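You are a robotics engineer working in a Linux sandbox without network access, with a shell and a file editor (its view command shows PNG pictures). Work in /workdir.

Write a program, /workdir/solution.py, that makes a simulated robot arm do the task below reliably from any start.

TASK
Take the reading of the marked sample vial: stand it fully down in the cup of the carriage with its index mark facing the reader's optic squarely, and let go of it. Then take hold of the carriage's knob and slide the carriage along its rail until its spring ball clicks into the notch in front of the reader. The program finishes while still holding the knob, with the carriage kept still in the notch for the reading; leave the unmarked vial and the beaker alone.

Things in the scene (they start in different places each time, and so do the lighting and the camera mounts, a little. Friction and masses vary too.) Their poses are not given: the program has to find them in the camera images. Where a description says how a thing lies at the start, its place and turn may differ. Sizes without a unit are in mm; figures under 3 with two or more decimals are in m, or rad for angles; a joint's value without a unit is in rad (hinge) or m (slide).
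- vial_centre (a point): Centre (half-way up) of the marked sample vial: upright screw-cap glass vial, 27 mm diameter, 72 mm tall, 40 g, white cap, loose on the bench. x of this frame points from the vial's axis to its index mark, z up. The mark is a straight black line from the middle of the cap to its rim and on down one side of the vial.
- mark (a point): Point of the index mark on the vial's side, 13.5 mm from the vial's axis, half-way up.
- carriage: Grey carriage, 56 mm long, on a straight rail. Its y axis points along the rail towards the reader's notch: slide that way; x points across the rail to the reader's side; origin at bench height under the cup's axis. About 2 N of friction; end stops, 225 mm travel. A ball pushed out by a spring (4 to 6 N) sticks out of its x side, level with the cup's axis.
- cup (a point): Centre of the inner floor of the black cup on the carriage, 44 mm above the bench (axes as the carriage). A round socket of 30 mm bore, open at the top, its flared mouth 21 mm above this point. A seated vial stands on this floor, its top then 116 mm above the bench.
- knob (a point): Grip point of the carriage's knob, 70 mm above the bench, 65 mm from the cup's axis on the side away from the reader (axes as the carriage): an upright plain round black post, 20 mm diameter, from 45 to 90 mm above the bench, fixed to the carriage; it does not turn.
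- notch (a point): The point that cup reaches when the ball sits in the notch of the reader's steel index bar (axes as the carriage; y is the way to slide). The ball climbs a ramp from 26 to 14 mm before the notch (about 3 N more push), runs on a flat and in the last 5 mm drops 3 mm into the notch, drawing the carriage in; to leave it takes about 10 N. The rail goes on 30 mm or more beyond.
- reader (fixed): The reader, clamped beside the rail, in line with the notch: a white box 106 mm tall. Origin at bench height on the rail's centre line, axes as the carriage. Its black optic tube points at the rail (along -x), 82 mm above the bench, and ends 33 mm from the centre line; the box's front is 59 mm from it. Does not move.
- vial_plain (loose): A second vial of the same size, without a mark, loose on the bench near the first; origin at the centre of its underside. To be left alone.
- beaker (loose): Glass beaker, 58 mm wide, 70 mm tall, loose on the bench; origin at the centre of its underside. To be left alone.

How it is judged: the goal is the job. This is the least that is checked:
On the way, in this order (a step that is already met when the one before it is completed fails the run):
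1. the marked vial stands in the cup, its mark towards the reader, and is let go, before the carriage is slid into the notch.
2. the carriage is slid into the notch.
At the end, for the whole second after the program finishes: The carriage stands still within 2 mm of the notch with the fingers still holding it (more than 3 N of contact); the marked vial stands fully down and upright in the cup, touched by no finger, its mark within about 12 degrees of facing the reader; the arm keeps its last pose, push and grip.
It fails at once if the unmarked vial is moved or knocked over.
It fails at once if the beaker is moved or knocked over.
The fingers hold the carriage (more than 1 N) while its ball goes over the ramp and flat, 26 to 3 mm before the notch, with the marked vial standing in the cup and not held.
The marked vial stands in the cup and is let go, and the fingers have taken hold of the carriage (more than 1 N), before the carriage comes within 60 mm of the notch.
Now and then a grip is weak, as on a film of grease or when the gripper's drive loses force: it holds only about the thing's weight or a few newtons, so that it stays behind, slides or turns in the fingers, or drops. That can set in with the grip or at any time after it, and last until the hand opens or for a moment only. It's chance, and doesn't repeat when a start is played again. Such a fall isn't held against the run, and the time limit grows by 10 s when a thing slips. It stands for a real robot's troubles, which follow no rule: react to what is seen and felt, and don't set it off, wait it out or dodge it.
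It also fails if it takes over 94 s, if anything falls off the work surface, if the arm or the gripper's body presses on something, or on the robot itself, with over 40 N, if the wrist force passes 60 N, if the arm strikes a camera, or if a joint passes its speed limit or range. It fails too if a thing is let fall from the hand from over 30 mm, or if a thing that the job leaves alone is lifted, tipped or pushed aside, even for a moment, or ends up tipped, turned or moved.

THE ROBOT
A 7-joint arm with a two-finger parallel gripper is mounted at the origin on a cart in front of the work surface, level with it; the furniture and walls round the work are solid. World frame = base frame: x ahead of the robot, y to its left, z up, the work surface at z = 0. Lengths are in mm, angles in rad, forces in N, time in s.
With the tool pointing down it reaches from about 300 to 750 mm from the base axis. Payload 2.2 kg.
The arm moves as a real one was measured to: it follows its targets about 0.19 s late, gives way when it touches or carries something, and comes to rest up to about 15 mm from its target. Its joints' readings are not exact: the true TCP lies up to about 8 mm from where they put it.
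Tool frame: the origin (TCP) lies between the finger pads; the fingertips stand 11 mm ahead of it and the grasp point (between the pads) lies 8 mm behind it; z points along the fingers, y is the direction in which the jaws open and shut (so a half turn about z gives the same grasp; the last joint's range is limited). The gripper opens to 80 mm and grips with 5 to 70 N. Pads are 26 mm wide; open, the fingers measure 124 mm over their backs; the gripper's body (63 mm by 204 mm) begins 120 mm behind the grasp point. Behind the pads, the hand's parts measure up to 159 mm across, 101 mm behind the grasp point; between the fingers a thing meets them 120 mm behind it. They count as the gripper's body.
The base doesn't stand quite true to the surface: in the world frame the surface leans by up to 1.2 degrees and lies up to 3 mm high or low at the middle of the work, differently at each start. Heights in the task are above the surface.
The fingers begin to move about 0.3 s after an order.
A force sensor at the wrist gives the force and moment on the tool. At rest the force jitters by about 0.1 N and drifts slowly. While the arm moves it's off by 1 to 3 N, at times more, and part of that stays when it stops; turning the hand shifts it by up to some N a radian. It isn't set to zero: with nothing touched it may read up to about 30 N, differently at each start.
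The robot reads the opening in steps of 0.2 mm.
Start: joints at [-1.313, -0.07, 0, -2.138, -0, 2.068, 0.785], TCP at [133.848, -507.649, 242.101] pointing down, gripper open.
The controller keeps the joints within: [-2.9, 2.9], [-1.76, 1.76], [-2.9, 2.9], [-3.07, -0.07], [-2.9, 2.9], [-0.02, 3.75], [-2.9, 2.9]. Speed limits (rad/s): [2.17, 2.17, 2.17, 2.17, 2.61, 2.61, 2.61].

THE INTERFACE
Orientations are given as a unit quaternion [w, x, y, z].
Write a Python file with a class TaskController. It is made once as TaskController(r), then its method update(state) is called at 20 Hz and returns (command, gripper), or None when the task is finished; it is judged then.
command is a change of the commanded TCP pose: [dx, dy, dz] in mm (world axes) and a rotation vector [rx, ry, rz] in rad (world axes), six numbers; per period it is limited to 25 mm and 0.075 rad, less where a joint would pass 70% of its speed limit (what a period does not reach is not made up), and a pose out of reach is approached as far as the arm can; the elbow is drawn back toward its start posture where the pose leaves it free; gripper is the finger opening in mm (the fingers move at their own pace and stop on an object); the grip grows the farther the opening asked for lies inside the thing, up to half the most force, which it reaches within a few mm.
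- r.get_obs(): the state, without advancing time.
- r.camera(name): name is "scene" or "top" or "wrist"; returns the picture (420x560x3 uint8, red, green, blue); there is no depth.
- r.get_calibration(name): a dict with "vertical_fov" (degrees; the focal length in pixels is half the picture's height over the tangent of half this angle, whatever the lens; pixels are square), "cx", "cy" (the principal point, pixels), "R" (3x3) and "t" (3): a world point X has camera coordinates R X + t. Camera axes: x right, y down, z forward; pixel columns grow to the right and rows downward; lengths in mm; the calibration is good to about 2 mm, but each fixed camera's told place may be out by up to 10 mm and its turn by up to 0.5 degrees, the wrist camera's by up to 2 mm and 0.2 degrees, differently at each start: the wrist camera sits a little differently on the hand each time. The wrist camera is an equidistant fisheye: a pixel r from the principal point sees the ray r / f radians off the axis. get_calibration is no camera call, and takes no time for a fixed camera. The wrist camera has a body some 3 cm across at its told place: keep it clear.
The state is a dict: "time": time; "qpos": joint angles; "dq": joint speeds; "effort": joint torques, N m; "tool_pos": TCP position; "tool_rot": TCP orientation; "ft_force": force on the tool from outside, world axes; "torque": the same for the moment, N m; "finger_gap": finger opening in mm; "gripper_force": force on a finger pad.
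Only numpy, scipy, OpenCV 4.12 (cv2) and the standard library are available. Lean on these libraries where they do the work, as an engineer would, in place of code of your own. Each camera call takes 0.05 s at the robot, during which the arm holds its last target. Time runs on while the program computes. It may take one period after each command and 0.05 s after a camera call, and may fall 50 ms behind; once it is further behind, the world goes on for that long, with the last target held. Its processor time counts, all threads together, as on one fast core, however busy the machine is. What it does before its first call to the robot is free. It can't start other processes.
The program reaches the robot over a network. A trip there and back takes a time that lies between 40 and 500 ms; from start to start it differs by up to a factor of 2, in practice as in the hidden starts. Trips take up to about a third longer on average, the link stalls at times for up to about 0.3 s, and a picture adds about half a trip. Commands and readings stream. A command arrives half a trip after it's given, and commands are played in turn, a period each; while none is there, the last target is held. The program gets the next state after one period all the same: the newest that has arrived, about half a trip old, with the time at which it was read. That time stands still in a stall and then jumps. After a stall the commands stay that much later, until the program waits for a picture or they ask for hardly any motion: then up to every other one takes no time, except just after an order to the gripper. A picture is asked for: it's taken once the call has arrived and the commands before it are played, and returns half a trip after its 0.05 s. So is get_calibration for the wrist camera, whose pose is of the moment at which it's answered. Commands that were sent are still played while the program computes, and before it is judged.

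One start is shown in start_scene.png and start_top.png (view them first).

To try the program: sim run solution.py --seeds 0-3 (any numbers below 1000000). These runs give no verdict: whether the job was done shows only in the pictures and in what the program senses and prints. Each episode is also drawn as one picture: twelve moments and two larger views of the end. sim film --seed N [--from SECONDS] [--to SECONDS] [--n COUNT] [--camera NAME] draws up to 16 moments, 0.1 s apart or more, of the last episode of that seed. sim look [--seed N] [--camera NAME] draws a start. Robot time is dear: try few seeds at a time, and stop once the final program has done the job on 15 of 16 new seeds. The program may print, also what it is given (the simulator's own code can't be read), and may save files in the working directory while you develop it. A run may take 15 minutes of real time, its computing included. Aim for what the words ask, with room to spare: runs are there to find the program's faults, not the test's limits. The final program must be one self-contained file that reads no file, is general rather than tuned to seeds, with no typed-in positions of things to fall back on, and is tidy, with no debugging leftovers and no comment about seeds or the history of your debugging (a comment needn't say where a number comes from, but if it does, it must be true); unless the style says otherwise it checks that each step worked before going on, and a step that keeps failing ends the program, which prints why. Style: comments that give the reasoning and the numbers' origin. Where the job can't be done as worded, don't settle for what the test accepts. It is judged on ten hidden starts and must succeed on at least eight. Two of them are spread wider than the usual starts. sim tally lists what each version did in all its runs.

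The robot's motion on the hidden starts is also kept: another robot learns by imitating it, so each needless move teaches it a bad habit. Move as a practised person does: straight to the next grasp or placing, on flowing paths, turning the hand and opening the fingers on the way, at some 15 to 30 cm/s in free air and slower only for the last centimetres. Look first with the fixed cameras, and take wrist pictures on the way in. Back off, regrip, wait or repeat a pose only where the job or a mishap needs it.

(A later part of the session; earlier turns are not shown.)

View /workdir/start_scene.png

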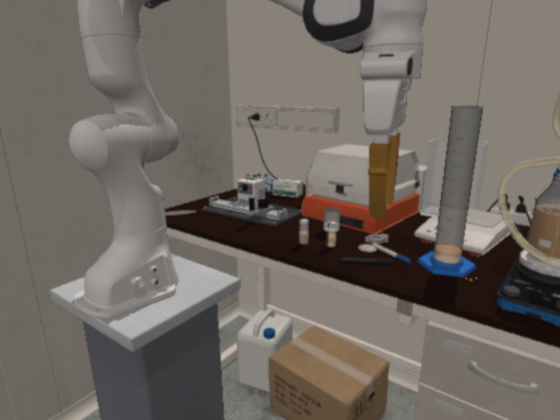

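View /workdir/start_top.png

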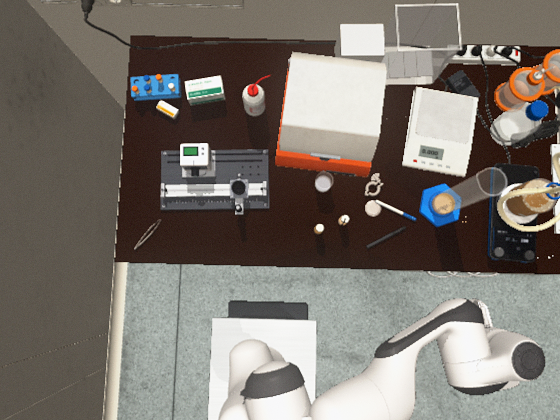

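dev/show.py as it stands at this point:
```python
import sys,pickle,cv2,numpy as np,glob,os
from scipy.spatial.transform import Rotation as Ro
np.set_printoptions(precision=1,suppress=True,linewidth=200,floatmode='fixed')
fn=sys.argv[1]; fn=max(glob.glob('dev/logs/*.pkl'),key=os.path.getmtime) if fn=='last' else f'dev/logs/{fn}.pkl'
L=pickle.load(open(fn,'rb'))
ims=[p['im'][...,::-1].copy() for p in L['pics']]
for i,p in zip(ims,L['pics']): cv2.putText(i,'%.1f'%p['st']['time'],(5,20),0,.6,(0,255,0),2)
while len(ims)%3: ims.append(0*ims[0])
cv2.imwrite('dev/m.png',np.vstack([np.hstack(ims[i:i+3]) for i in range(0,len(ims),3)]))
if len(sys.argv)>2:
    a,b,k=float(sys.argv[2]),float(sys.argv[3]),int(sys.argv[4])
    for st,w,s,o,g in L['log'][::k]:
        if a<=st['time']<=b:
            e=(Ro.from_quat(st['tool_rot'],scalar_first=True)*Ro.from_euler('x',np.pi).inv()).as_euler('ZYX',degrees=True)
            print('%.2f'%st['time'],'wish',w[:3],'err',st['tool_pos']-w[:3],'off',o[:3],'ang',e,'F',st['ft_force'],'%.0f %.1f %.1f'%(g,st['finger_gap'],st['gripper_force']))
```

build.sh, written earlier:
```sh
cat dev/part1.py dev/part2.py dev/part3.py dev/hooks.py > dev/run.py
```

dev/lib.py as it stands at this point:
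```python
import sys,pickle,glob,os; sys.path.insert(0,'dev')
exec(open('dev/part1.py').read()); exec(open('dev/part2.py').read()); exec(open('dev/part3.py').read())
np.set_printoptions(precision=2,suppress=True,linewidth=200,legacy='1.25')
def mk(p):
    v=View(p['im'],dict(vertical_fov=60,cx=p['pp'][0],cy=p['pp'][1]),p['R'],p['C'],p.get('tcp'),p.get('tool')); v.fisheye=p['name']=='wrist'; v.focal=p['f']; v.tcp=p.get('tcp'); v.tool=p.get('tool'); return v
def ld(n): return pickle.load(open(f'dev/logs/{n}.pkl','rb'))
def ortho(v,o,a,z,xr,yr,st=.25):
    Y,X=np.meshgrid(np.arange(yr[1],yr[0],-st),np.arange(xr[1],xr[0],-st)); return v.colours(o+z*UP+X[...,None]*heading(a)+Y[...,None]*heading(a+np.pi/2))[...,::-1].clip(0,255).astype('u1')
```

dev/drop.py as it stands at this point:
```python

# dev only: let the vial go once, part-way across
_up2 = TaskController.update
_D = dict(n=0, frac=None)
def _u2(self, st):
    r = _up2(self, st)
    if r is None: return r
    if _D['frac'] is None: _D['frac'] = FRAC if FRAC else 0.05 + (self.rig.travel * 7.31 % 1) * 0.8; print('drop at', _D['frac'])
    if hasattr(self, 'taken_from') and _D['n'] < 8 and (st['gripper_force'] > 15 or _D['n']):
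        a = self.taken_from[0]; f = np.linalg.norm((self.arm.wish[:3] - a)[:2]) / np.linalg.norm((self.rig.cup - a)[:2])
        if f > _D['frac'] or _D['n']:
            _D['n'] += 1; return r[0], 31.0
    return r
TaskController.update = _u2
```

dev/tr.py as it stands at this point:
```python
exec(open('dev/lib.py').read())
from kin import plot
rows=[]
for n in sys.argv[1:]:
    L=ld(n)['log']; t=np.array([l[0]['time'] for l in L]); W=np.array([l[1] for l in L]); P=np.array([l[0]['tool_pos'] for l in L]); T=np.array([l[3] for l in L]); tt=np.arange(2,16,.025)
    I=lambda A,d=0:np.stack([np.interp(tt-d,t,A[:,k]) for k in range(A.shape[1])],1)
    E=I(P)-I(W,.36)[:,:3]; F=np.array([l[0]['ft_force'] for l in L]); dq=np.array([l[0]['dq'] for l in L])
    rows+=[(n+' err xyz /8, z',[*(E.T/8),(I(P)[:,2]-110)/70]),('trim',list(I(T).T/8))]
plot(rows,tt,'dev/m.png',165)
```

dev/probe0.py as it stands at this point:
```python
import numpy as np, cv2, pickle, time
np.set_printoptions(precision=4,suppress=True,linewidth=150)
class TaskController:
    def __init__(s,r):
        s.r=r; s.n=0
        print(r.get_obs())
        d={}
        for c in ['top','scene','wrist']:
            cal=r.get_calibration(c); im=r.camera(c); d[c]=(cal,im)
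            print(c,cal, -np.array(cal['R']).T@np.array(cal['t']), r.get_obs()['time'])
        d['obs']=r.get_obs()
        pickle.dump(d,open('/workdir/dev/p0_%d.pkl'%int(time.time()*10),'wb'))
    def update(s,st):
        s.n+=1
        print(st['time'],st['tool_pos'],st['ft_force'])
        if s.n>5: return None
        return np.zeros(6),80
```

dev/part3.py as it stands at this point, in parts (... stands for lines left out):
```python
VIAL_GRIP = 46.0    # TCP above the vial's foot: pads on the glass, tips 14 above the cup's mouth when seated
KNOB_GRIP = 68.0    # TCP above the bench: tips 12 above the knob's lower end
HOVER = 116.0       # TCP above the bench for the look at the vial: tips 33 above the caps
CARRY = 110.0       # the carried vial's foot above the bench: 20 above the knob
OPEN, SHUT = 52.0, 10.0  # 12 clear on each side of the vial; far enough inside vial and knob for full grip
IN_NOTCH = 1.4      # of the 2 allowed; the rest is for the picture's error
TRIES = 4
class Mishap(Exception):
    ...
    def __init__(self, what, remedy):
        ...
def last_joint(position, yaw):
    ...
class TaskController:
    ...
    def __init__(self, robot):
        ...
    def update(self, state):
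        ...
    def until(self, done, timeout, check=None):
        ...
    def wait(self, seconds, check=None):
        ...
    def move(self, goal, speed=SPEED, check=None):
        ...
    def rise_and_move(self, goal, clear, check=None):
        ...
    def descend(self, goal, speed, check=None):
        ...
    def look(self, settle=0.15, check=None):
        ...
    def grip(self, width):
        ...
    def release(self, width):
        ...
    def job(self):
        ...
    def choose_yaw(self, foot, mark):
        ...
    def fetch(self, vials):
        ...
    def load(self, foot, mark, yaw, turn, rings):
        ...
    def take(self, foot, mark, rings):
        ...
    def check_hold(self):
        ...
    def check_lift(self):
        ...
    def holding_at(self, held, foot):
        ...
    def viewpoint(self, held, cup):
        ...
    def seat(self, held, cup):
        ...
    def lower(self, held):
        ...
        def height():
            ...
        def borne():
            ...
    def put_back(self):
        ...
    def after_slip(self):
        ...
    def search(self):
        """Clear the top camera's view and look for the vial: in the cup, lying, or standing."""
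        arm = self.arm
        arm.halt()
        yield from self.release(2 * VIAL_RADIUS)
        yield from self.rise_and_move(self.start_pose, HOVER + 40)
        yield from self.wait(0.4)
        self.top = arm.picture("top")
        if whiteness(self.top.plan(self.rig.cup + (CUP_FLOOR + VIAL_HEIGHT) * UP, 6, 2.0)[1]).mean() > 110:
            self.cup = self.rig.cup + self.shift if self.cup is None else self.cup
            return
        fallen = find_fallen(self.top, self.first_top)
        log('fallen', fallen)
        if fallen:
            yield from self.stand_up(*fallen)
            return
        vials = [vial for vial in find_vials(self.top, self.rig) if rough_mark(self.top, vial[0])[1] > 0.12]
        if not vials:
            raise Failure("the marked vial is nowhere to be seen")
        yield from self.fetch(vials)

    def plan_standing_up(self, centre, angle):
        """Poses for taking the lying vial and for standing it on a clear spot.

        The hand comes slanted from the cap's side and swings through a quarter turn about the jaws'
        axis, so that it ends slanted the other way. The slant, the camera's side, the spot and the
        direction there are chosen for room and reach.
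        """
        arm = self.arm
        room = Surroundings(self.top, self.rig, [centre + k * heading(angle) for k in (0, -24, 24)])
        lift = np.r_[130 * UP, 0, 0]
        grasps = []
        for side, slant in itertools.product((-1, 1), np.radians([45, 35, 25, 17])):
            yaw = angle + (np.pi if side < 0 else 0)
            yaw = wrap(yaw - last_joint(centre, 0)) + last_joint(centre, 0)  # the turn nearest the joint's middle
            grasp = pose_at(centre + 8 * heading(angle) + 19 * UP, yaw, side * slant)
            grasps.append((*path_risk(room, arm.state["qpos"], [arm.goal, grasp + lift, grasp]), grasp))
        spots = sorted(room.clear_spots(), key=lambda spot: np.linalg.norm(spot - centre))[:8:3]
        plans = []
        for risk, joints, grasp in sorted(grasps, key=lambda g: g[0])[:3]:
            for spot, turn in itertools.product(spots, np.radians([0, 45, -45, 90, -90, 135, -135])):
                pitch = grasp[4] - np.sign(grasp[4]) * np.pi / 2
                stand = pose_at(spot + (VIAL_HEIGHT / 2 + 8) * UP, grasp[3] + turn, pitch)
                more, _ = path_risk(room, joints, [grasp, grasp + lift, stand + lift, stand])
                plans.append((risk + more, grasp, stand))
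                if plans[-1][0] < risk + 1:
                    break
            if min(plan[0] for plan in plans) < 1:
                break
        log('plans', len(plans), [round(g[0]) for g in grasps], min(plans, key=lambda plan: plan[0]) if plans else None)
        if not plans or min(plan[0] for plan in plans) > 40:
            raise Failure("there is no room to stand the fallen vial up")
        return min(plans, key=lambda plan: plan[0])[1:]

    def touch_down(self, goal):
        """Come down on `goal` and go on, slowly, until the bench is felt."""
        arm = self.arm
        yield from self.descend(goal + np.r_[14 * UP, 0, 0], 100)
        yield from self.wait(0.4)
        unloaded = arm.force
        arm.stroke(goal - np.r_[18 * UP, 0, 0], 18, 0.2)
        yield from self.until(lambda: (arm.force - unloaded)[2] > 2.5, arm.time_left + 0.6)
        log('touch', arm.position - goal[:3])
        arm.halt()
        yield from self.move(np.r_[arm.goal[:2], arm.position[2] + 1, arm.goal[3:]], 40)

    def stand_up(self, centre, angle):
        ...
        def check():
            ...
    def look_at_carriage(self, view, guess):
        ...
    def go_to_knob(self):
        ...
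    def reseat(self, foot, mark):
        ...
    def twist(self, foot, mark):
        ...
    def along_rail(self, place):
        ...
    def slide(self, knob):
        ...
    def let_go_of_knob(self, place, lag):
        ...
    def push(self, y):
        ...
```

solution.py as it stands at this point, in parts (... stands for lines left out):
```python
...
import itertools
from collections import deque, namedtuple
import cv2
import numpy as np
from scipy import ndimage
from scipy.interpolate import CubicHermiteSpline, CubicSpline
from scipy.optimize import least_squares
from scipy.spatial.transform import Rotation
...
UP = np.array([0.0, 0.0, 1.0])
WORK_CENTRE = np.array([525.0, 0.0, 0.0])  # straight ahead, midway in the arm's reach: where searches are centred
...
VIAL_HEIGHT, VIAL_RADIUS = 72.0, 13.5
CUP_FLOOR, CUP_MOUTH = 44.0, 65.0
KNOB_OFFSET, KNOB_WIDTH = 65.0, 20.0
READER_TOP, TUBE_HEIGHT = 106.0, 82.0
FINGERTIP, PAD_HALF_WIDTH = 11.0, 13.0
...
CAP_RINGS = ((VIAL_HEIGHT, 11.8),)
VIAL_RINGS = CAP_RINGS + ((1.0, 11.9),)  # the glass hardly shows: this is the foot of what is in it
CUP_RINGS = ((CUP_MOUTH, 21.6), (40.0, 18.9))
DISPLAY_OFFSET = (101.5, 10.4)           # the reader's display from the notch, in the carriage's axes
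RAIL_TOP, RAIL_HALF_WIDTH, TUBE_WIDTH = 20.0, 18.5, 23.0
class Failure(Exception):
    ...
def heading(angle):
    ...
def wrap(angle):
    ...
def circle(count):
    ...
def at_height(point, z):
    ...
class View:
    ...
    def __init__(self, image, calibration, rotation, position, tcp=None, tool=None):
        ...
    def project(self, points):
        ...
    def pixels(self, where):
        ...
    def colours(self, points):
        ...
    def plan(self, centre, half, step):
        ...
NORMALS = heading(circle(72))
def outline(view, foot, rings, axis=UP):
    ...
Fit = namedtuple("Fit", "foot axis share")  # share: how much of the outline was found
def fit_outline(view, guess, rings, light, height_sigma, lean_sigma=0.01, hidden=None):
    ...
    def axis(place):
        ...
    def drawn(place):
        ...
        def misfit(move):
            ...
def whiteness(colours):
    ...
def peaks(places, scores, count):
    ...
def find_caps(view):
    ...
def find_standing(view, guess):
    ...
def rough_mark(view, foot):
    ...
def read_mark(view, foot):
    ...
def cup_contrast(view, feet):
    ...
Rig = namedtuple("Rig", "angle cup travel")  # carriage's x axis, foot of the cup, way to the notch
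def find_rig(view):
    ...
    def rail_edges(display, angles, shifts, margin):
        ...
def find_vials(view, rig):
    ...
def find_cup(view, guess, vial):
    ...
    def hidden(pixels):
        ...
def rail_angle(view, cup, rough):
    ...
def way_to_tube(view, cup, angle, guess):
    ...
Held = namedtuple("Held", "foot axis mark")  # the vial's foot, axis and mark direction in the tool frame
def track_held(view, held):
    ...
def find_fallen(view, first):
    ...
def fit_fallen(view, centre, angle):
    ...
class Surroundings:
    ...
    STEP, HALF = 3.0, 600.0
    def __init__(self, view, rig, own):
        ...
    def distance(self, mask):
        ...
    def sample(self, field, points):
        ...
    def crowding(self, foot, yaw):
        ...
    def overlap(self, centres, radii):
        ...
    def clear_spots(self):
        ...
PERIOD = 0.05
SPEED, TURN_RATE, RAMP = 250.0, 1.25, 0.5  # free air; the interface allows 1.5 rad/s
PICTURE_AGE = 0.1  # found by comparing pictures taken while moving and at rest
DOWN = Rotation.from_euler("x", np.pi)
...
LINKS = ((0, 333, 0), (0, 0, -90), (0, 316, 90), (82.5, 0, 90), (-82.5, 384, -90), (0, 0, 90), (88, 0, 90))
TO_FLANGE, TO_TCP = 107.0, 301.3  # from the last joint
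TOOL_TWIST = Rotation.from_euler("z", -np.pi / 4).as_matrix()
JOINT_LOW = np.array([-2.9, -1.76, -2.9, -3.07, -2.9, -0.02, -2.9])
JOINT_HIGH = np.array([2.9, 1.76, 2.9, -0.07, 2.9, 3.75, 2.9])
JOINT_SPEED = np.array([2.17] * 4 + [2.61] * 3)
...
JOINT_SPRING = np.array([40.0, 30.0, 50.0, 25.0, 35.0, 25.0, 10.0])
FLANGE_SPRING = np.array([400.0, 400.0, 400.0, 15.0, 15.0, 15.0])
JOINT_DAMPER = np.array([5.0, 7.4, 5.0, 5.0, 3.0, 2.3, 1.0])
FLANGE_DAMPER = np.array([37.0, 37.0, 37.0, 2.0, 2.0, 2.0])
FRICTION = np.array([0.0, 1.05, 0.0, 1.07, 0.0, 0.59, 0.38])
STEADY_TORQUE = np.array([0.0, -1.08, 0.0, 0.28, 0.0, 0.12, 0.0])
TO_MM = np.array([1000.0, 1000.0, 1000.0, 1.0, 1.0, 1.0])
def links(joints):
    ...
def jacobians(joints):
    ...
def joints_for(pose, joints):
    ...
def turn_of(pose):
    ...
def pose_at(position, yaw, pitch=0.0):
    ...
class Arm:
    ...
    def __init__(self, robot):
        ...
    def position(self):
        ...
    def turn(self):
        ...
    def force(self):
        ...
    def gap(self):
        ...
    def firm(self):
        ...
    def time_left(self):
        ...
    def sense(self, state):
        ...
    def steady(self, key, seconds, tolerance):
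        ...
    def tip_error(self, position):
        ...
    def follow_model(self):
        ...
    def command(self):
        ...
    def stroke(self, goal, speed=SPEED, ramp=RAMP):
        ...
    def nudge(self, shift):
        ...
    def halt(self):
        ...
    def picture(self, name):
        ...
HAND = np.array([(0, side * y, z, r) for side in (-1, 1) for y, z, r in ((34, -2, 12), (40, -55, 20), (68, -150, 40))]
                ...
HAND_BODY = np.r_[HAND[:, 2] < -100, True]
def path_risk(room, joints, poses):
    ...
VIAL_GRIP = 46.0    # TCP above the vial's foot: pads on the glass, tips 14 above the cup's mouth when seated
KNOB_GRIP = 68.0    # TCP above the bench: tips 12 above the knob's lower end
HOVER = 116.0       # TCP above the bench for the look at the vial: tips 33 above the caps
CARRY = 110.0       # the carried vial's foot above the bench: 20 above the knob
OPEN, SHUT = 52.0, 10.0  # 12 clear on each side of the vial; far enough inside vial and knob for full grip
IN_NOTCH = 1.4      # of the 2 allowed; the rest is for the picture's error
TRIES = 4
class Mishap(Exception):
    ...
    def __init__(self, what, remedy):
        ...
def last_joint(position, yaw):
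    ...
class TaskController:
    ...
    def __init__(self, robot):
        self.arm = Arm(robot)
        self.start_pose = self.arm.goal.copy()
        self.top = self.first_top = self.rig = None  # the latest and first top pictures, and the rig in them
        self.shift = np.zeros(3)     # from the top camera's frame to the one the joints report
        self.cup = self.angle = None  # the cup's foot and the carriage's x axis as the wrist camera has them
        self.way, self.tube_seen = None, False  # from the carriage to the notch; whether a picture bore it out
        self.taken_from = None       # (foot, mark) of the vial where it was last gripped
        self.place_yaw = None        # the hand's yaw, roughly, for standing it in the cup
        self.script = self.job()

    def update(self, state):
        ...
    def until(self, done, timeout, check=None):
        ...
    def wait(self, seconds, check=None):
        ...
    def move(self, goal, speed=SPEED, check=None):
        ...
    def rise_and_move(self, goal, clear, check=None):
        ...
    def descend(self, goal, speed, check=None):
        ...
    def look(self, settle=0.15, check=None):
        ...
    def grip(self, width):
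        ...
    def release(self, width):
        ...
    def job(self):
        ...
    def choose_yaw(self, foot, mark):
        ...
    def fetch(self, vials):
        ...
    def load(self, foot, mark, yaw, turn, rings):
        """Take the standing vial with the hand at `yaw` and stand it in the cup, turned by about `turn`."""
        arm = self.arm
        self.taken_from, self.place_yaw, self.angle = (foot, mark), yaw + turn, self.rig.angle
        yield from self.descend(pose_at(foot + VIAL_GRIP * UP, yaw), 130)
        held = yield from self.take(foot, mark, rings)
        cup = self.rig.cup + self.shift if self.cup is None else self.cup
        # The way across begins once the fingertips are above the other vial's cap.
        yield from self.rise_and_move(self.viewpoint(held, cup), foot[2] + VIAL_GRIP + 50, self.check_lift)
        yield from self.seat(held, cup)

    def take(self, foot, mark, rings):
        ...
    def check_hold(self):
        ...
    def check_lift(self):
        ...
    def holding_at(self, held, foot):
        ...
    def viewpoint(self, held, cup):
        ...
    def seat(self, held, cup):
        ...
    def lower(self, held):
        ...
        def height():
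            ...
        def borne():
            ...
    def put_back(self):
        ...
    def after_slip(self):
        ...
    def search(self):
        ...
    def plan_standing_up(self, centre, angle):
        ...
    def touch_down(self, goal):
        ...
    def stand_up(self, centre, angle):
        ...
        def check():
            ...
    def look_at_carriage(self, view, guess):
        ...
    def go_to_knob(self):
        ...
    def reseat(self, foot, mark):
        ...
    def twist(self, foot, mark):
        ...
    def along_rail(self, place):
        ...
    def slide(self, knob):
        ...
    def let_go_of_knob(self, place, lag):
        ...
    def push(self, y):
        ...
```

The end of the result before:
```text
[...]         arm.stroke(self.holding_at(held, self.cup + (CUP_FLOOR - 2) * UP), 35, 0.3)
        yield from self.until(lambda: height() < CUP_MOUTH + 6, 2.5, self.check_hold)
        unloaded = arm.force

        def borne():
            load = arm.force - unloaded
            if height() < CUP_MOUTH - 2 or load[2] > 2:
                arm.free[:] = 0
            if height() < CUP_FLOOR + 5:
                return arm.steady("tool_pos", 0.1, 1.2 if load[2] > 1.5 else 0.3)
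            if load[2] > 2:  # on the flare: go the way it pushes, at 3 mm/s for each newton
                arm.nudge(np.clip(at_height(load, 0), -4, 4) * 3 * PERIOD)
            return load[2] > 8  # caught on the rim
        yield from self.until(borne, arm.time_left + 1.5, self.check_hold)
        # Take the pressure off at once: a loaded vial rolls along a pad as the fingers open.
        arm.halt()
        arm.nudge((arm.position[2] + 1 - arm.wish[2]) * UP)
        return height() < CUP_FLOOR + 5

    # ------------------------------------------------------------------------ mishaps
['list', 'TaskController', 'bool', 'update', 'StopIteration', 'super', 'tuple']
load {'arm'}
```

```bash
cd /workdir; python3 - <<'E'
s=open('dev/part3.py').read()
s=s.replace('''turned by about `turn`."""
        arm = self.arm
''','''turned by about `turn`."""
''')
s=s.replace('''        self.top = self.first_top = self.rig = None  # the latest and first top pictures, and the rig in them
        self.shift = np.zeros(3)     # from the top camera's frame to the one the joints report
        self.cup = self.angle = None  # the cup's foot and the carriage's x axis as the wrist camera has them
        self.way, self.tube_seen = None, False  # from the carriage to the notch; whether a picture bore it out
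        self.taken_from = None       # (foot, mark) of the vial where it was last gripped
        self.place_yaw = None        # the hand's yaw, roughly, for standing it in the cup
''','''        self.top = self.first_top = None  # the latest and the first top picture
        self.rig = None                   # as the top camera has it
        self.shift = np.zeros(3)          # from the top camera's frame to the one the joints report
        self.cup = self.angle = None      # the cup's foot and the carriage's x axis, by the wrist camera
        self.way = None                   # from the carriage to the notch
        self.tube_seen = False            # whether the last picture bore that out
        self.taken_from = None            # (foot, mark) of the vial where it was last gripped
        self.place_yaw = None             # the hand's yaw, roughly, for standing it in the cup
''')
open('dev/part3.py','w').write(s)
E
sed -i "s/hasattr(self, 'taken_from')/self.taken_from is not None/" dev/drop.py dev/faults.py
sh dev/build.sh; python3 -m pyflakes solution.py; (cat dev/run.py; echo FRAC=0; cat dev/drop.py) > dev/run_drop.py; sim run dev/run_drop.py --seeds 40-43 2>&1 | grep -v -e cupfit -e track -e way -e rig
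```

```text
seed 40: ran (46.17 s, 0.7 s of it while the program computed)
  peaks (forces smoothed over 0.04 s; joint_speed as a share of its limit): {'wrist_N': 5.76, 'joint_speed': 0.7}
  printed:
    drop at 0.058477804253379874
    2.88 vial [ 449.84 -186.09    3.76] [10.46  7.22  3.76] 0.92 -0.61 -0.44
    4.43 grip 24.33 34.95 [-0.63  0.18 -1.53]
    4.60 held [1.   0.5  0.65] 0.93 -0.6 [ 0.69 -1.12 43.97]
    At 6.3 s: the vial slipped out of the fingers.
    11.06 fallen (array([ 465.95, -240.52,    0.  ]), -1.4495213191046936)
    11.06 plans 43 [61, 19, 17, 14, 61, 19, 17, 14] (16.891204833984375, array([ 466.92, -248.46,   19.  ,    1.69,   -0.44]), array([ 471.  , -210.  ,   44.  ,    1.69,    1.13]))
    14.93 lying [-4.   -1.15  0.  ] 1.15
    18.62 touch [ 0.32  0.64 -4.19]
    20.12 grip 24.17 35.0 [ 0.28 -0.65  0.31]
    25.57 touch [ 3.98 -0.8   7.  ]
    29.89 vial [ 472.59 -209.62    2.31] [-8.86 -6.84 -1.45] 0.94 -0.39 1.51
    31.49 grip 24.33 35.0 [-0.62  0.86 -4.13]
    31.66 held [-0.37  2.78 -0.26] 0.9 -0.38 [ 1.73 -1.7  42.11]
    34.17 cup [551.6   86.47  -0.12] [ 4.07 -2.02 -3.88] 1.8
    36.58 floor -1.28 [-0.68  0.57  2.99] [0.63 0.18 0.72]
    39.53 carriage [1.37 5.56 1.47] 1.7 [ 1.55  1.44 43.9 ] 0.62 2.23
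    41.13 grip 17.49 34.99 [-0.33  0.89 -1.26]
    44.75 carriage [ 0.85  2.94 -0.58] 1.8 [ 1.35  1.66 41.98] 0.82 2.93
    In the notch (+0.5 mm), mark +2.9 degrees from the reader.
    LOG /workdir/dev/logs/19421105.pkl delay 3
seed 41: ran (16.03 s, 0.88 s of it while the program computed)
  peaks (forces smoothed over 0.04 s; joint_speed as a share of its limit): {'wrist_N': 1.89, 'joint_speed': 0.55}
  printed:
    drop at 0.7511537996871994
    3.00 vial [ 411.55 -173.      1.54] [  5.58 -10.64   1.54] 0.82 1.61 1.48
    5.00 grip 24.33 34.97 [ 0.38  0.08 -1.18]
    5.22 held [1.19 0.58 3.46] 0.92 1.62 [ 0.43  0.52 41.32]
    At 8.2 s: the vial slipped out of the fingers.
    13.92 fallen (array([376.34, 128.54,   0.  ]), -1.8371613516954621)
    13.92 plans 63 [83, 64, 44, 26, 9, 9, 9, 9] (170.59300939373216, array([374.24, 120.83,  19.  ,  -1.84,   0.79]), array([432.  , 180.  ,  44.  ,   0.52,  -0.79]))
    Gave up at 13.6 s: there is no room to stand the fallen vial up
    LOG /workdir/dev/logs/19321271.pkl delay 3
seed 42: ran (63.53 s, 1.13 s of it while the program computed)
  peaks (forces smoothed over 0.04 s; joint_speed as a share of its limit): {'wrist_N': 37.08, 'joint_speed': 0.68}
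  printed:
    drop at 0.3176018242509599
    3.14 vial [ 450.48 -167.39    1.61] [-6.42  1.13  1.61] 0.96 0.71 0.79
    4.69 grip 24.33 35.02 [-0.63  0.6  -1.19]
    4.94 held [0.54 1.78 1.54] 0.96 0.73 [ 0.88 -0.89 43.83]
    At 7.0 s: the vial slipped out of the fingers.
    12.43 fallen (array([518.77,  37.37,   0.  ]), 1.7801219894259335)
    12.43 plans 63 [185, 143, 87, 28, 20, 20, 20, 20] (32.0, array([517.11,  45.19,  19.  ,   1.78,   0.79]), array([471.  ,  24.  ,  44.  ,   1.78,  -0.79]))
    17.12 lying [ 11.05 -16.66   0.  ] 1.26
    20.07 touch [11.32  3.11 19.94]
    22.18 grip 16.38 35.15 [30.35  5.68  5.76]
    At 22.2 s: the fallen vial slipped out of the fingers.
    27.38 fallen (array([444.85,  54.78,   0.  ]), 1.3087330570159752)
    27.38 plans 1 [238, 215, 184, 148, 5, 0, 0, 0] (0.0, array([446.92,  62.51,  19.  ,   1.31,   0.61]), array([432.  ,  63.  ,  44.  ,   1.31,  -0.96]))
    31.38 lying [  5.38 -18.53   0.  ] 2.65
    34.58 touch [ 1.36 -1.05  1.2 ]
    36.13 grip 24.01 34.99 [ 1.06 -1.88  1.8 ]
    43.08 touch [  0.56  -0.86 -15.62]
    47.38 vial [431.94  62.05   3.7 ] [ 6.36 -2.08  2.09] 0.9 1.99 1.38
    49.27 grip 24.33 34.99 [-0.62  0.37 -4.68]
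    49.52 held [-0.37  0.92  0.91] 0.89 1.98 [ 0.41 -0.61 40.4 ]
    52.47 cup [599.39  86.01   7.68] [ 5.14 -5.36  6.06] 1.0
    55.02 floor -1.6 [-0.16  0.3   0.9 ] [-0.35  0.63  0.4 ]
    57.46 carriage [-1.84  1.31 -0.1 ] 1.7 [ 0.74 -0.56 42.86] 0.9 -1.78
    59.11 grip 17.17 35.0 [-0.84  1.9  -1.78]
    62.11 carriage [0.68 2.96 1.99] 1.8 [ 0.24  0.26 42.67] 0.93 -2.34
    In the notch (-0.3 mm), mark -2.3 degrees from the reader.
    LOG /workdir/dev/logs/19427133.pkl delay 4
seed 43: ran (46.73 s, 1.0 s of it while the program computed)
  peaks (forces smoothed over 0.04 s; joint_speed as a share of its limit): {'wrist_N': 8.78, 'joint_speed': 0.71}
  printed:
    drop at 0.10596869094288196
    2.70 vial [ 390.36 -248.91    2.07] [-2.63 -8.3   2.07] 0.93 2.06 2.09
    4.80 grip 24.33 35.0 [ 0.29 -0.39 -0.91]
    4.97 held [1.36 1.2  2.49] 0.94 2.06 [ 1.38 -0.07 42.6 ]
    At 6.8 s: the vial slipped out of the fingers.
    11.39 fallen (array([387.06, -97.55,   0.  ]), 2.1897958234067803)
    11.39 plans 63 [89, 51, 84, 13, 24, 20, 14, 12] (24.014206217459765, array([382.42, -91.03,  19.  ,   2.19,   0.3 ]), array([ 471.  , -210.  ,   44.  ,   -0.17,   -1.27]))
    16.00 lying [ 7.55 -2.04  0.  ] 0.75
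    19.60 touch [ 0.66 -0.42 -5.63]
    21.05 grip 24.01 35.05 [-0.05 -0.62  0.54]
    27.85 touch [ 0.94 -1.22 -1.66]
    32.59 vial [ 463.78 -223.78    4.61] [-4.59 -5.47  2.55] 0.9 0.19 -0.04
    34.24 grip 24.33 34.94 [ 1.54 -1.27  0.12]
    34.42 held [ 0.26 -0.66  0.86] 0.93 0.21 [-9.11  0.6  44.29]
    36.88 cup [549.05  45.76   4.8 ] [ 5.29 -0.14  2.74] 2.2
    39.08 floor 0.34 [-1.96 -0.13  5.34] [2.09 0.41 2.34]
    41.05 carriage [-0.53  0.14  0.39] 2.2 [-0.99  2.12 42.79] 0.96 -6.07
    42.65 grip 17.49 34.97 [-0.91  0.78 -3.1 ]
    45.32 carriage [ 1.    2.27 -0.7 ] 2.3 [-1.12  2.31 42.02] 0.6 -3.52
    In the notch (+0.0 mm), mark -3.5 degrees from the reader.
    LOG /workdir/dev/logs/19401574.pkl delay 3
seed 40 drawn, picture: /workdir/pics/film_58_40.png
seed 41 drawn, picture: /workdir/pics/film_58_41.png
seed 42 drawn, picture: /workdir/pics/film_58_42.png
seed 43 drawn, picture: /workdir/pics/film_58_43.png
4 run
```

```bash
cd /workdir; python3 - <<'E'
exec(open('dev/lib.py').read())
a=ld(19321271); b=ld(19427133)
ims=[a['pics'][-1]['im']]+[p['im'] for p in b['pics'][3:7]]+[b['pics'][7]['im']]
cv2.imwrite('dev/m.png',np.vstack([np.hstack(ims[:3]),np.hstack(ims[3:])])[...,::-1])
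E
python3 dev/show.py 19427133 17 23 5 | cut -c1-150 > dev/o.txt; python3 - <<'E'
exec(open('/workdir/dev/lib.py').read().replace("'dev/","'/workdir/dev/"))
a=ld(19321271); b=ld(19427133)
ims=[a['pics'][-1]['im']]+[p['im'] for p in b['pics'][3:7]]+[b['pics'][7]['im']]
cv2.imwrite('dev/m.png',np.vstack([np.hstack(ims[:3]),np.hstack(ims[3:])])[...,::-1])
E
cat dev/o.txt
```

View /workdir/dev/m.png

```text
17.27 wish [505.3  76.9 111.6] err [-3.6 10.0 -3.0] off [ 2.9 -2.3  2.1] ang [101.2  44.4   0.0] F [-12.4 -10.2   2.9] 52 52.0 1.4
17.52 wish [515.0  49.2 111.6] err [-12.9  36.6  -2.5] off [ 3.0 -2.3  2.1] ang [101.7  44.6   0.3] F [-13.3  -8.2   3.4] 52 52.0 1.8
17.77 wish [521.7  29.8 105.3] err [-19.1  49.2   3.7] off [ 3.1 -2.4  2.1] ang [102.7  43.9   0.3] F [-19.3  -1.4   6.0] 52 51.8 5.2
18.02 wish [521.7  29.7  82.7] err [-9.3 16.9 29.2] off [ 4.4 -2.7  2.1] ang [102.2  44.1   0.0] F [ -9.7 -10.9   3.4] 52 52.0 0.0
18.27 wish [521.7  29.7  58.7] err [ 0.4 -3.7 40.4] off [ 3.8 -1.3  2.1] ang [101.6  43.8  -0.3] F [ -9.5 -10.3   2.6] 52 52.0 0.0
18.52 wish [521.7  29.7  38.1] err [ 0.2 -0.8 36.8] off [ 3.8 -0.7  2.1] ang [102.4  43.7   0.3] F [ -8.4 -10.6   3.5] 52 52.0 0.0
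18.78 wish [521.7  29.7  34.6] err [ 6.7 -3.1 26.8] off [1.5 0.5 2.1] ang [101.7  44.5  -0.7] F [ -5.5 -13.3   8.3] 52 52.0 3.0
19.02 wish [521.7  29.7  34.3] err [10.4  0.9 10.7] off [-3.1  0.3  2.1] ang [101.8  44.0  -1.2] F [-3.0 -9.6  5.1] 52 52.0 3.2
19.27 wish [521.7  29.7  30.2] err [10.7  1.2 14.2] off [-7.0 -0.4  2.1] ang [101.8  44.3  -1.5] F [ -2.8 -11.6   5.3] 52 52.2 3.1
19.52 wish [521.7  29.7  25.7] err [10.9  1.5 18.0] off [-11.1  -0.8   2.1] ang [101.7  44.3  -1.9] F [ -1.2 -11.2   6.3] 52 52.2 3.9
19.77 wish [521.7  29.7  21.3] err [11.1  2.2 21.2] off [-15.3  -1.7   2.1] ang [101.4  44.3  -2.4] F [  0.7 -10.9   7.5] 52 52.2 4.9
20.03 wish [521.7  29.7  16.8] err [11.3  3.0 24.0] off [-19.5  -2.8   2.1] ang [101.2  44.2  -3.0] F [  2.4 -10.5   8.6] 52 52.2 5.7
20.27 wish [521.7  29.7  18.5] err [11.6  3.6 20.7] off [-20.0  -4.2   2.1] ang [101.1  44.2  -3.5] F [  3.9 -10.1  10.0] 52 52.2 6.7
20.52 wish [521.7  29.7  26.3] err [11.9  3.6 12.5] off [-20.0  -5.6   2.1] ang [101.1  44.3  -3.8] F [ 4.5 -9.2  9.6] 52 52.2 7.0
20.77 wish [521.7  29.7  35.7] err [12.0  3.2  3.7] off [-20.0  -6.8   2.1] ang [101.2  44.5  -3.7] F [ 8.5 -8.4  1.9] 52 52.2 8.6
21.02 wish [521.7  29.7  41.2] err [12.2  2.9 -1.2] off [-20.0  -7.8   2.1] ang [101.9  44.7  -3.3] F [ 7.8 -7.6 -1.2] 52 52.2 8.4
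21.27 wish [521.7  29.7  41.6] err [12.5  2.6 -1.3] off [-20.0  -8.8   2.1] ang [102.6  44.7  -2.9] F [ 7.9 -7.3 -3.9] 10 52.2 8.5
21.52 wish [521.7  29.7  41.6] err [12.6  1.7  0.7] off [-20.0  -9.4   2.1] ang [102.7  44.8  -2.9] F [ 7.0 -7.6 -3.7] 10 52.2 8.1
21.77 wish [521.7  29.7  41.6] err [16.3  3.0  0.3] off [-20.0 -10.0   2.1] ang [102.6  43.9  -3.7] F [16.3 -6.9 -6.5] 10 44.5 13.1
22.02 wish [521.7  29.7  41.6] err [23.0  2.9  2.7] off [-20.0 -10.0   2.1] ang [102.8  43.5  -4.1] F [18.8 -6.3 -1.6] 10 31.2 38.0
22.27 wish [521.7  29.7  41.6] err [30.5  5.6  5.9] off [-20.0 -10.0   2.1] ang [102.3  43.1  -5.2] F [17.2 -7.7 -5.3] 52 16.4 34.9
22.52 wish [521.7  29.7  41.6] err [30.5  5.6  6.0] off [-20.0 -10.0   2.1] ang [102.4  43.1  -5.2] F [18.0 -7.3 -6.6] 52 16.4 34.9
22.77 wish [521.7  29.7  41.6] err [25.0  4.2  5.7] off [-20.0 -10.0   2.1] ang [102.8  43.4  -4.6] F [ 6.7 -8.1  2.9] 52 28.9 8.2
```

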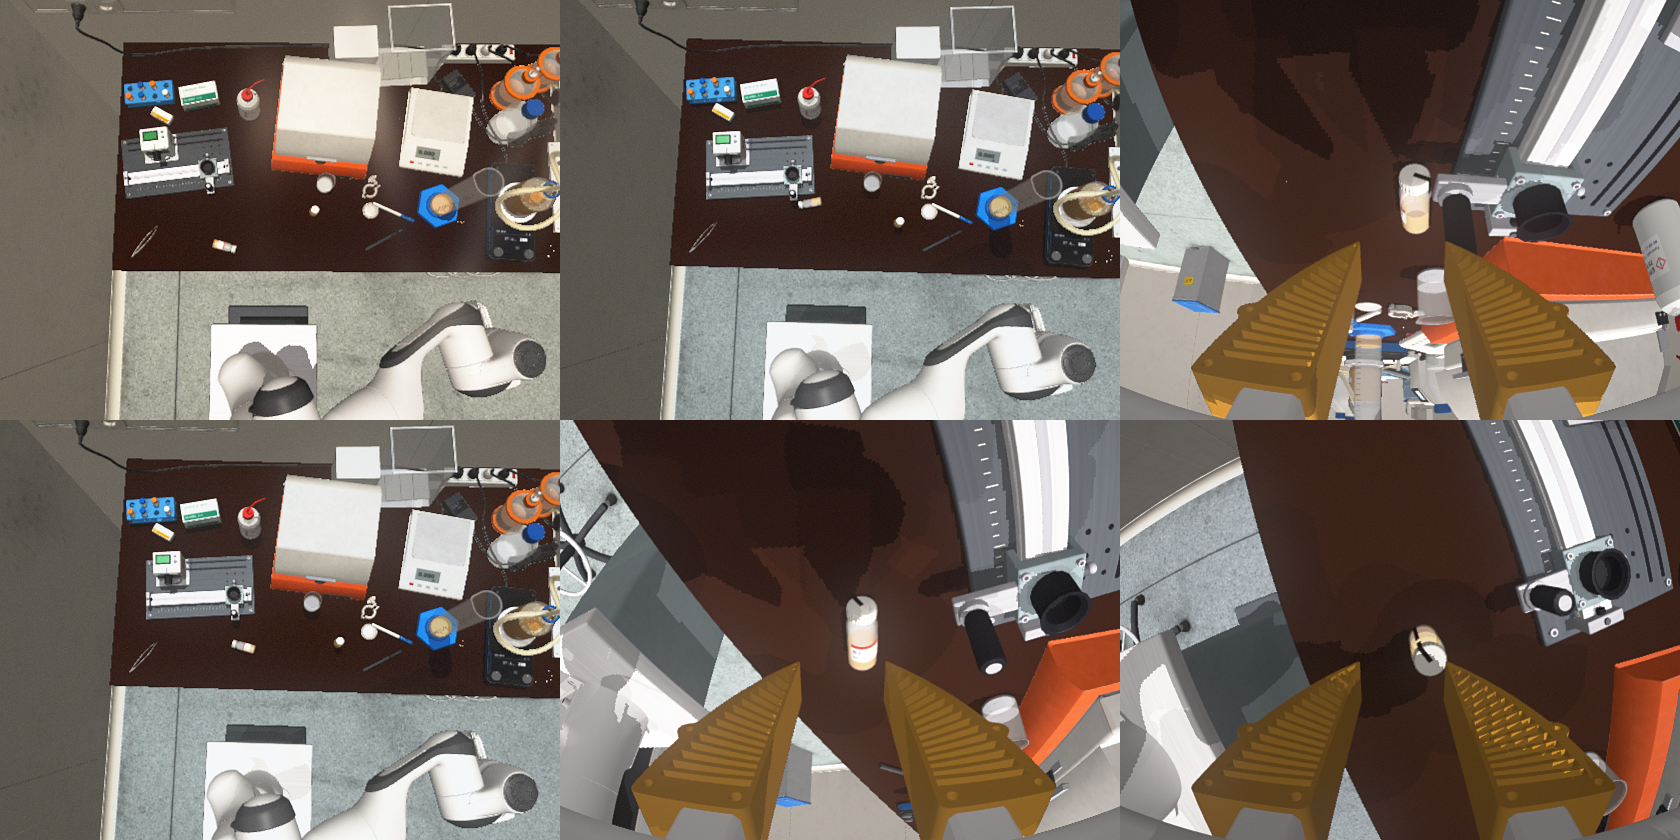

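```bash
cd /workdir; cat > dev/t_plan.py <<'E'
exec(open('dev/lib.py').read())
log=lambda *a:print(*a)
import time,types
def plan(n,k=None,fallen=None):
    L=ld(n); tops=[p for p in L['pics'] if p['name']=='top']
    c=TaskController.__new__(TaskController); c.first_top=mk(tops[0]); c.top=mk(tops[1]); c.rig=find_rig(c.first_top)
    st=tops[1]['st']; c.arm=types.SimpleNamespace(state=st,goal=L['log'][0][1])
    return c,fallen or find_fallen(c.top,c.first_top)
if __name__=='__main__':
    c,(centre,angle)=plan(19321271)
    room=Surroundings(c.top,c.rig,[centre + k * heading(angle) for k in (0, -24, 24)])
    lift=np.r_[130*UP,0,0]
    for side,slant in itertools.product((-1,1),np.radians([45,25,17])):
        yaw = angle + (np.pi if side < 0 else 0)
        yaw = wrap(yaw - last_joint(centre, 0)) + last_joint(centre, 0)
        g=pose_at(centre + 8 * heading(angle) + 19 * UP, yaw, side * slant)
        r,q=path_risk(room,c.arm.state['qpos'],[c.arm.goal,g+lift,g]); print(g,r,q)
        for turn in np.radians([0,45,-45,90,-90,135,-135]):
            s=pose_at(np.array([432,180,44.]),g[3]+turn,g[4]-np.sign(g[4])*np.pi/2)
            print('    ',round(np.degrees(turn)),*path_risk(room,q,[g,g+lift,s+lift,s]))
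    print(sorted(room.clear_spots(), key=lambda spot: np.linalg.norm(spot - centre)))
E
python3 dev/t_plan.py
```

```text
[374.24 120.83  19.     1.3   -0.79] 82.75326291257684 [ 0.17  0.12 -0.24 -2.75  1.5   2.35 -1.97]
     0 9.145860898406793 [ 0.56  0.59  0.1  -1.85 -0.49  1.72  0.41]
     45 9.145860898406793 [ 0.65  0.31  0.11 -2.34 -0.99  2.12  0.22]
     -45 9.145860898406793 [ 0.36  0.74  0.09 -1.55 -0.11  1.5   0.76]
     90 9.145860898406793 [ 0.39  0.09  0.2  -2.69 -1.89  2.53  0.28]
     -90 11.586958043517843 [ 0.15  0.65  0.05 -1.72  0.3   1.64  1.12]
     135 161.82736556415333 [ 0.05  0.43  0.2  -2.96 -0.16  4.14 -2.53]
     -135 13.898994364669532 [ 0.02  0.4   0.02 -2.19  0.76  2.02  1.34]
[374.24 120.83  19.     1.3   -0.44] 43.5589591979191 [ 0.38  0.01 -0.16 -2.78  1.25  2.73 -1.48]
     0 63.581451177597046 [ 0.69  0.9   0.06 -1.47 -0.56  1.33  0.42]
     45 22.607260738895093 [ 0.84  0.54  0.08 -2.17 -1.07  1.78  0.4 ]
     -45 25.0 [ 0.43  1.23  0.03 -0.84 -0.1   0.93  0.72]
     90 9.022628148138374 [ 0.73  0.27  0.12 -2.72 -1.96  2.04  0.61]
     -90 31.163131713867188 [ 0.13  1.02  0.01 -1.25  0.39  1.19  1.12]
     135 197.48540723761286 [ 0.48  0.17 -0.19 -2.93 -3.38  2.05  0.83]
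     -135 52.49811840057373 [-0.08  0.65 -0.   -1.97  0.85  1.68  1.21]
[374.24 120.83  19.     1.3   -0.3 ] 26.188950374115798 [ 0.37  0.   -0.07 -2.79  0.95  2.83 -1.13]
     0 81.22553443908691 [ 0.73  1.04  0.04 -1.31 -0.59  1.17  0.39]
     45 40.0 [ 0.9   0.65  0.07 -2.09 -1.08  1.65  0.44]
     -45 40.0 [ 0.45  1.44  0.01 -0.52 -0.11  0.7   0.69]
     90 11.557808370748734 [ 0.84  0.39  0.1  -2.7  -1.93  1.85  0.71]
     -90 51.113525390625 [ 0.12  1.2   0.   -1.    0.44  1.    1.15]
     135 206.15084622428535 [ 0.3   0.32 -0.06 -2.95 -3.41  1.74  0.77]
     -135 75.41562366485596 [-0.12  0.76 -0.01 -1.87  0.88  1.54  1.18]
[374.24 120.83  19.    -1.84   0.79] 8.671428661483722 [-0.14  0.12  0.07 -2.75  1.49  2.38  1.18]
     0 241.37354125627158 [ 0.56  0.59  0.11 -1.85 -0.5   1.72  3.55]
     45 185.20080872602935 [ 0.64  0.31  0.12 -2.34 -0.99  2.12  3.37]
     -45 357.3818319381489 [ 0.35  0.74  0.1  -1.55 -0.11  1.5   3.9 ]
     90 200.89835341975893 [ 0.38  0.09  0.21 -2.69 -1.89  2.53  3.42]
     -90 480.03072525343396 [ 0.15  0.65  0.05 -1.72  0.29  1.64  4.26]
     135 161.9216163951659 [ 0.06  0.43  0.2  -2.96 -0.16  4.14  0.62]
     -135 570.0828756168951 [ 0.02  0.4   0.02 -2.19  0.76  2.02  4.48]
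[374.24 120.83  19.    -1.84   0.44] 8.616775891048862 [ 0.13  0.01  0.09 -2.78  1.24  2.74  1.67]
     0 242.76629585073135 [ 0.69  0.9   0.06 -1.47 -0.56  1.33  3.56]
     45 237.8352245931336 [ 0.83  0.54  0.09 -2.17 -1.07  1.78  3.54]
     -45 337.7759307838242 [ 0.43  1.23  0.03 -0.84 -0.1   0.93  3.86]
     90 301.3774685539363 [ 0.72  0.27  0.13 -2.72 -1.96  2.04  3.75]
     -90 477.02926421898377 [ 0.13  1.02  0.01 -1.25  0.39  1.19  4.26]
     135 367.04909810275126 [ 0.48  0.17 -0.19 -2.93 -3.38  2.05  3.97]
     -135 525.6248559364836 [-0.09  0.65 -0.   -1.97  0.85  1.68  4.35]
[374.24 120.83  19.    -1.84   0.3 ] 8.725598009053753 [ 0.17  0.    0.12 -2.79  0.95  2.83  2.02]
     0 235.73253084941095 [ 0.73  1.04  0.04 -1.31 -0.59  1.17  3.54]
     45 251.02318082677314 [ 0.89  0.65  0.07 -2.09 -1.08  1.65  3.59]
     -45 325.3673054806187 [ 0.45  1.44  0.02 -0.52 -0.11  0.7   3.83]
     90 331.6152177173894 [ 0.83  0.39  0.1  -2.7  -1.93  1.85  3.86]
     -90 484.068819624696 [ 0.12  1.2   0.   -1.    0.44  1.    4.3 ]
     135 381.0077251426814 [ 0.3   0.32 -0.06 -2.95 -3.42  1.74  3.91]
     -135 513.6297914049348 [-0.12  0.76 -0.01 -1.87  0.88  1.54  4.33]
[array([393., 141.,   0.]), array([393., 102.,   0.]), array([393., 180.,   0.]), array([432., 141.,   0.]), array([432., 102.,   0.]), array([393.,  63.,   0.]), array([432., 180.,   0.]), array([432.,  63.,   0.]), array([393., 219.,   0.]), array([471., 141.,   0.]), array([471., 102.,   0.]), array([393.,  24.,   0.]), array([432., 219.,   0.]), array([471., 180.,   0.]), array([471.,  63.,   0.]), array([432.,  24.,   0.]), array([393., 258.,   0.]), array([471., 219.,   0.]), array([432., 258.,   0.]), array([471.,  24.,   0.]), array([393., -15.,   0.]), array([510.,  63.,   0.]), array([432., -15.,   0.]), array([471., 258.,   0.]), array([510.,  24.,   0.]), array([471., -15.,   0.]), array([393., -54.,   0.]), array([432., -54.,   0.]), array([510., -15.,   0.]), array([549.,  24.,   0.]),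 array([471., -54.,   0.]), array([393., -93.,   0.]), array([549., -15.,   0.]), array([510., -54.,   0.]), array([432., -93.,   0.]), array([549., -54.,   0.]), array([ 393., -132.,    0.]), array([ 393., -171.,    0.]), array([ 393., -210.,    0.]), array([ 432., -210.,    0.]), array([ 393., -249.,    0.]), array([ 432., -249.,    0.])]
```

```bash
cd /workdir; python3 - <<'E'
s=open('dev/part3.py').read()
old=s[s.index("        plans = []\n"):s.index("    def touch_down")]
new='''        least, best = 40.0, None  # beyond this risk a collision is all but sure
        for risk, joints, grasp in sorted(grasps, key=lambda g: g[0]):
            for spot, turn in itertools.product(spots, np.radians([0, 45, -45, 90, -90, 135, -135])):
                if least < risk + 1:
                    break
                pitch = grasp[4] - np.sign(grasp[4]) * np.pi / 2
                stand = pose_at(spot + (VIAL_HEIGHT / 2 + 8) * UP, grasp[3] + turn, pitch)
                more, _ = path_risk(room, joints, [grasp, grasp + lift, stand + lift, stand])
                if max(risk, more) < least:
                    least, best = max(risk, more), (grasp, stand)
        log('plans', [round(g[0]) for g in grasps], least, best)
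        if best is None:
            raise Failure("there is no room to stand the fallen vial up")
        return best

'''
s=s.replace(old,new).replace("# beyond this risk a collision is all but sure","# a plan with more risk than this is not tried")
s=s.replace('''        yield from self.wait(0.4)
        unloaded = arm.force
''','''        yield from self.wait(0.4)
        arm.free[:] = 0
        unloaded = arm.force
''')
s=s.replace('''        yield from self.until(lambda: (arm.force - unloaded)[2] > 2.5, arm''','''        yield from self.until(lambda: (arm.force - unloaded)[2] > 2.5, arm''')
open('dev/part3.py','w').write(s)
E
sh dev/build.sh; cat > dev/t_p2.py <<'E'
__name__='x'
exec(open('dev/t_plan.py').read())
for n in (19321271,19427133,19421105,19401574):
    c,f=plan(n); t=time.time()
    try: c.plan_standing_up(*f)
    except Failure as e: print(e)
    print(time.time()-t)
E
python3 dev/t_p2.py; (cat dev/run.py; echo FRAC=0; cat dev/drop.py) > dev/run_drop.py; sim run dev/run_drop.py --seeds 41,44 2>&1 | grep -v -e cupfit -e track -e way -e rig
```

```text
plans [83, 64, 44, 26, 9, 9, 9, 9] 26.188950374115798 (array([374.24, 120.83,  19.  ,   1.3 ,  -0.3 ]), array([393.  , 141.  ,  44.  ,   2.09,   1.27]))
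2.6461403369903564
plans [185, 143, 87, 28, 20, 20, 20, 20] 20.0 (array([517.11,  45.19,  19.  ,   1.78,   0.79]), array([471.  ,  24.  ,  44.  ,   1.78,  -0.79]))
0.3660416603088379
plans [61, 19, 17, 14, 61, 19, 17, 14] 13.724034309387207 (array([ 466.92, -248.46,   19.  ,    1.69,   -0.3 ]), array([ 471.  , -210.  ,   44.  ,    2.48,    1.27]))
0.30047059059143066
plans [89, 51, 84, 13, 24, 20, 14, 12] 12.1624198397224 (array([382.42, -91.03,  19.  ,   2.19,   0.3 ]), array([ 471.  , -210.  ,   44.  ,   -0.17,   -1.27]))
0.8210198879241943
seed 41: ran (51.7 s, 1.27 s of it while the program computed)
  peaks (forces smoothed over 0.04 s; joint_speed as a share of its limit): {'wrist_N': 5.95, 'joint_speed': 0.7}
  printed:
    drop at 0.7511537996871994
    2.96 vial [ 411.51 -172.93    1.57] [  5.54 -10.57   1.57] 0.81 1.61 1.48
    4.96 grip 24.33 34.97 [ 0.38  0.08 -1.18]
    5.17 held [1.18 0.59 3.46] 0.9 1.62 [ 0.43  0.5  41.34]
    At 8.2 s: the vial slipped out of the fingers.
    13.87 fallen (array([474.99,  48.17,   0.  ]), 0.2845362454479501)
    13.87 plans [107, 73, 27, 0, 78, 38, 0, 0] 3.61 (array([482.67,  50.42,  19.  ,   0.28,   0.44]), array([471.  ,  63.  ,  44.  ,   1.07,  -1.13]))
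    18.77 lying [-0.8  -6.64  0.  ] 1.82
    22.12 touch [ 0.64 -3.25 -3.63]
    23.67 grip 24.17 35.15 [ 0.92 -3.84 -0.04]
    25.22 grip 22.74 35.02 [ 0.74 -3.7   0.  ]
    32.12 touch [ 4.16  1.8  -6.62]
    36.43 vial [477.05  46.55   0.06] [ 0.52 -5.89 -1.5 ] 0.94 0.41 1.19
    38.73 grip 23.37 35.0 [0.87 1.91 0.49]
    38.95 held [ 0.28  0.82 -0.36] 0.88 0.41 [ 1.6  -0.19 46.82]
    41.07 cup [625.76 168.28   2.29] [ 7.34 -1.4   0.72] 1.2
    43.62 floor -2.08 [-0.53 -0.29  2.67] [-0.4   0.4  -0.08]
    45.88 carriage [-0.11  2.75  1.62] 1.5 [-0.53  1.88 43.  ] 0.64 -3.69
    47.52 grip 15.9 35.0 [-1.08  1.71 -2.27]
    50.29 carriage [ 1.02  1.93 -2.73] 1.7 [-1.14  2.64 42.27] 0.71 1.23
    In the notch (+0.5 mm), mark +1.2 degrees from the reader.
    LOG /workdir/dev/logs/19593690.pkl delay 3
seed 44: ran (43.38 s, 0.81 s of it while the program computed)
  peaks (forces smoothed over 0.04 s; joint_speed as a share of its limit): {'wrist_N': 1.9, 'joint_speed': 0.55}
  printed:
    drop at 0.6711754297439257
    3.55 vial [483.62 -85.92   0.57] [ -9.79 -10.58   0.57] 0.9 2.53 2.53
    5.15 grip 24.33 35.0 [ 0.39  0.23 -1.4 ]
    5.37 held [-1.38 -0.11  0.67] 0.96 2.56 [-0.58 -1.38 44.26]
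    At 8.4 s: the vial slipped out of the fingers.
    13.43 fallen None
    16.38 vial [ 582.55 -353.71    2.58] [ -4.18 -22.38   2.01] 0.42 2.62 2.97
    16.38 vial [ 550.64 -336.58    2.01] [-36.09  -5.26   1.44] 0.29 2.15 2.97
    At 16.4 s: no marked vial stands where it was expected.
    19.91 fallen None
    22.84 vial [ 582.59 -354.1     2.36] [ -4.29 -22.76   1.79] 0.4 2.75 2.97
    22.84 vial [ 550.66 -336.76    1.63] [-36.22  -5.42   1.06] 0.32 2.19 2.97
    At 22.8 s: no marked vial stands where it was expected.
    26.31 fallen None
    29.21 vial [ 578.17 -348.87    0.36] [ -8.73 -17.79  -0.21] 0.31 1.47 2.97
    29.21 vial [ 550.73 -336.9     1.5 ] [-36.16  -5.82   0.93] 0.35 2.23 2.97
    At 29.2 s: no marked vial stands where it was expected.
    32.67 fallen None
    35.58 vial [ 582.82 -354.02    1.93] [ -3.85 -22.95   1.36] 0.4 2.89 2.97
    35.58 vial [ 550.75 -336.71    1.24] [-35.91  -5.64   0.67] 0.33 2.2 2.97
    At 35.6 s: no marked vial stands where it was expected.
    39.05 fallen None
    41.98 vial [ 582.32 -353.4     1.  ] [ -4.64 -22.32   0.43] 0.46 2.93 2.97
    41.98 vial [ 550.77 -337.06    1.51] [-36.2   -5.98   0.94] 0.33 2.2 2.97
    At 42.0 s: no marked vial stands where it was expected.
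    Gave up at 41.8 s: the vial keeps going astray
    LOG /workdir/dev/logs/19591584.pkl delay 3
seed 41 drawn, picture: /workdir/pics/film_60_41.png
seed 44 drawn, picture: /workdir/pics/film_60_44.png
2 run
```

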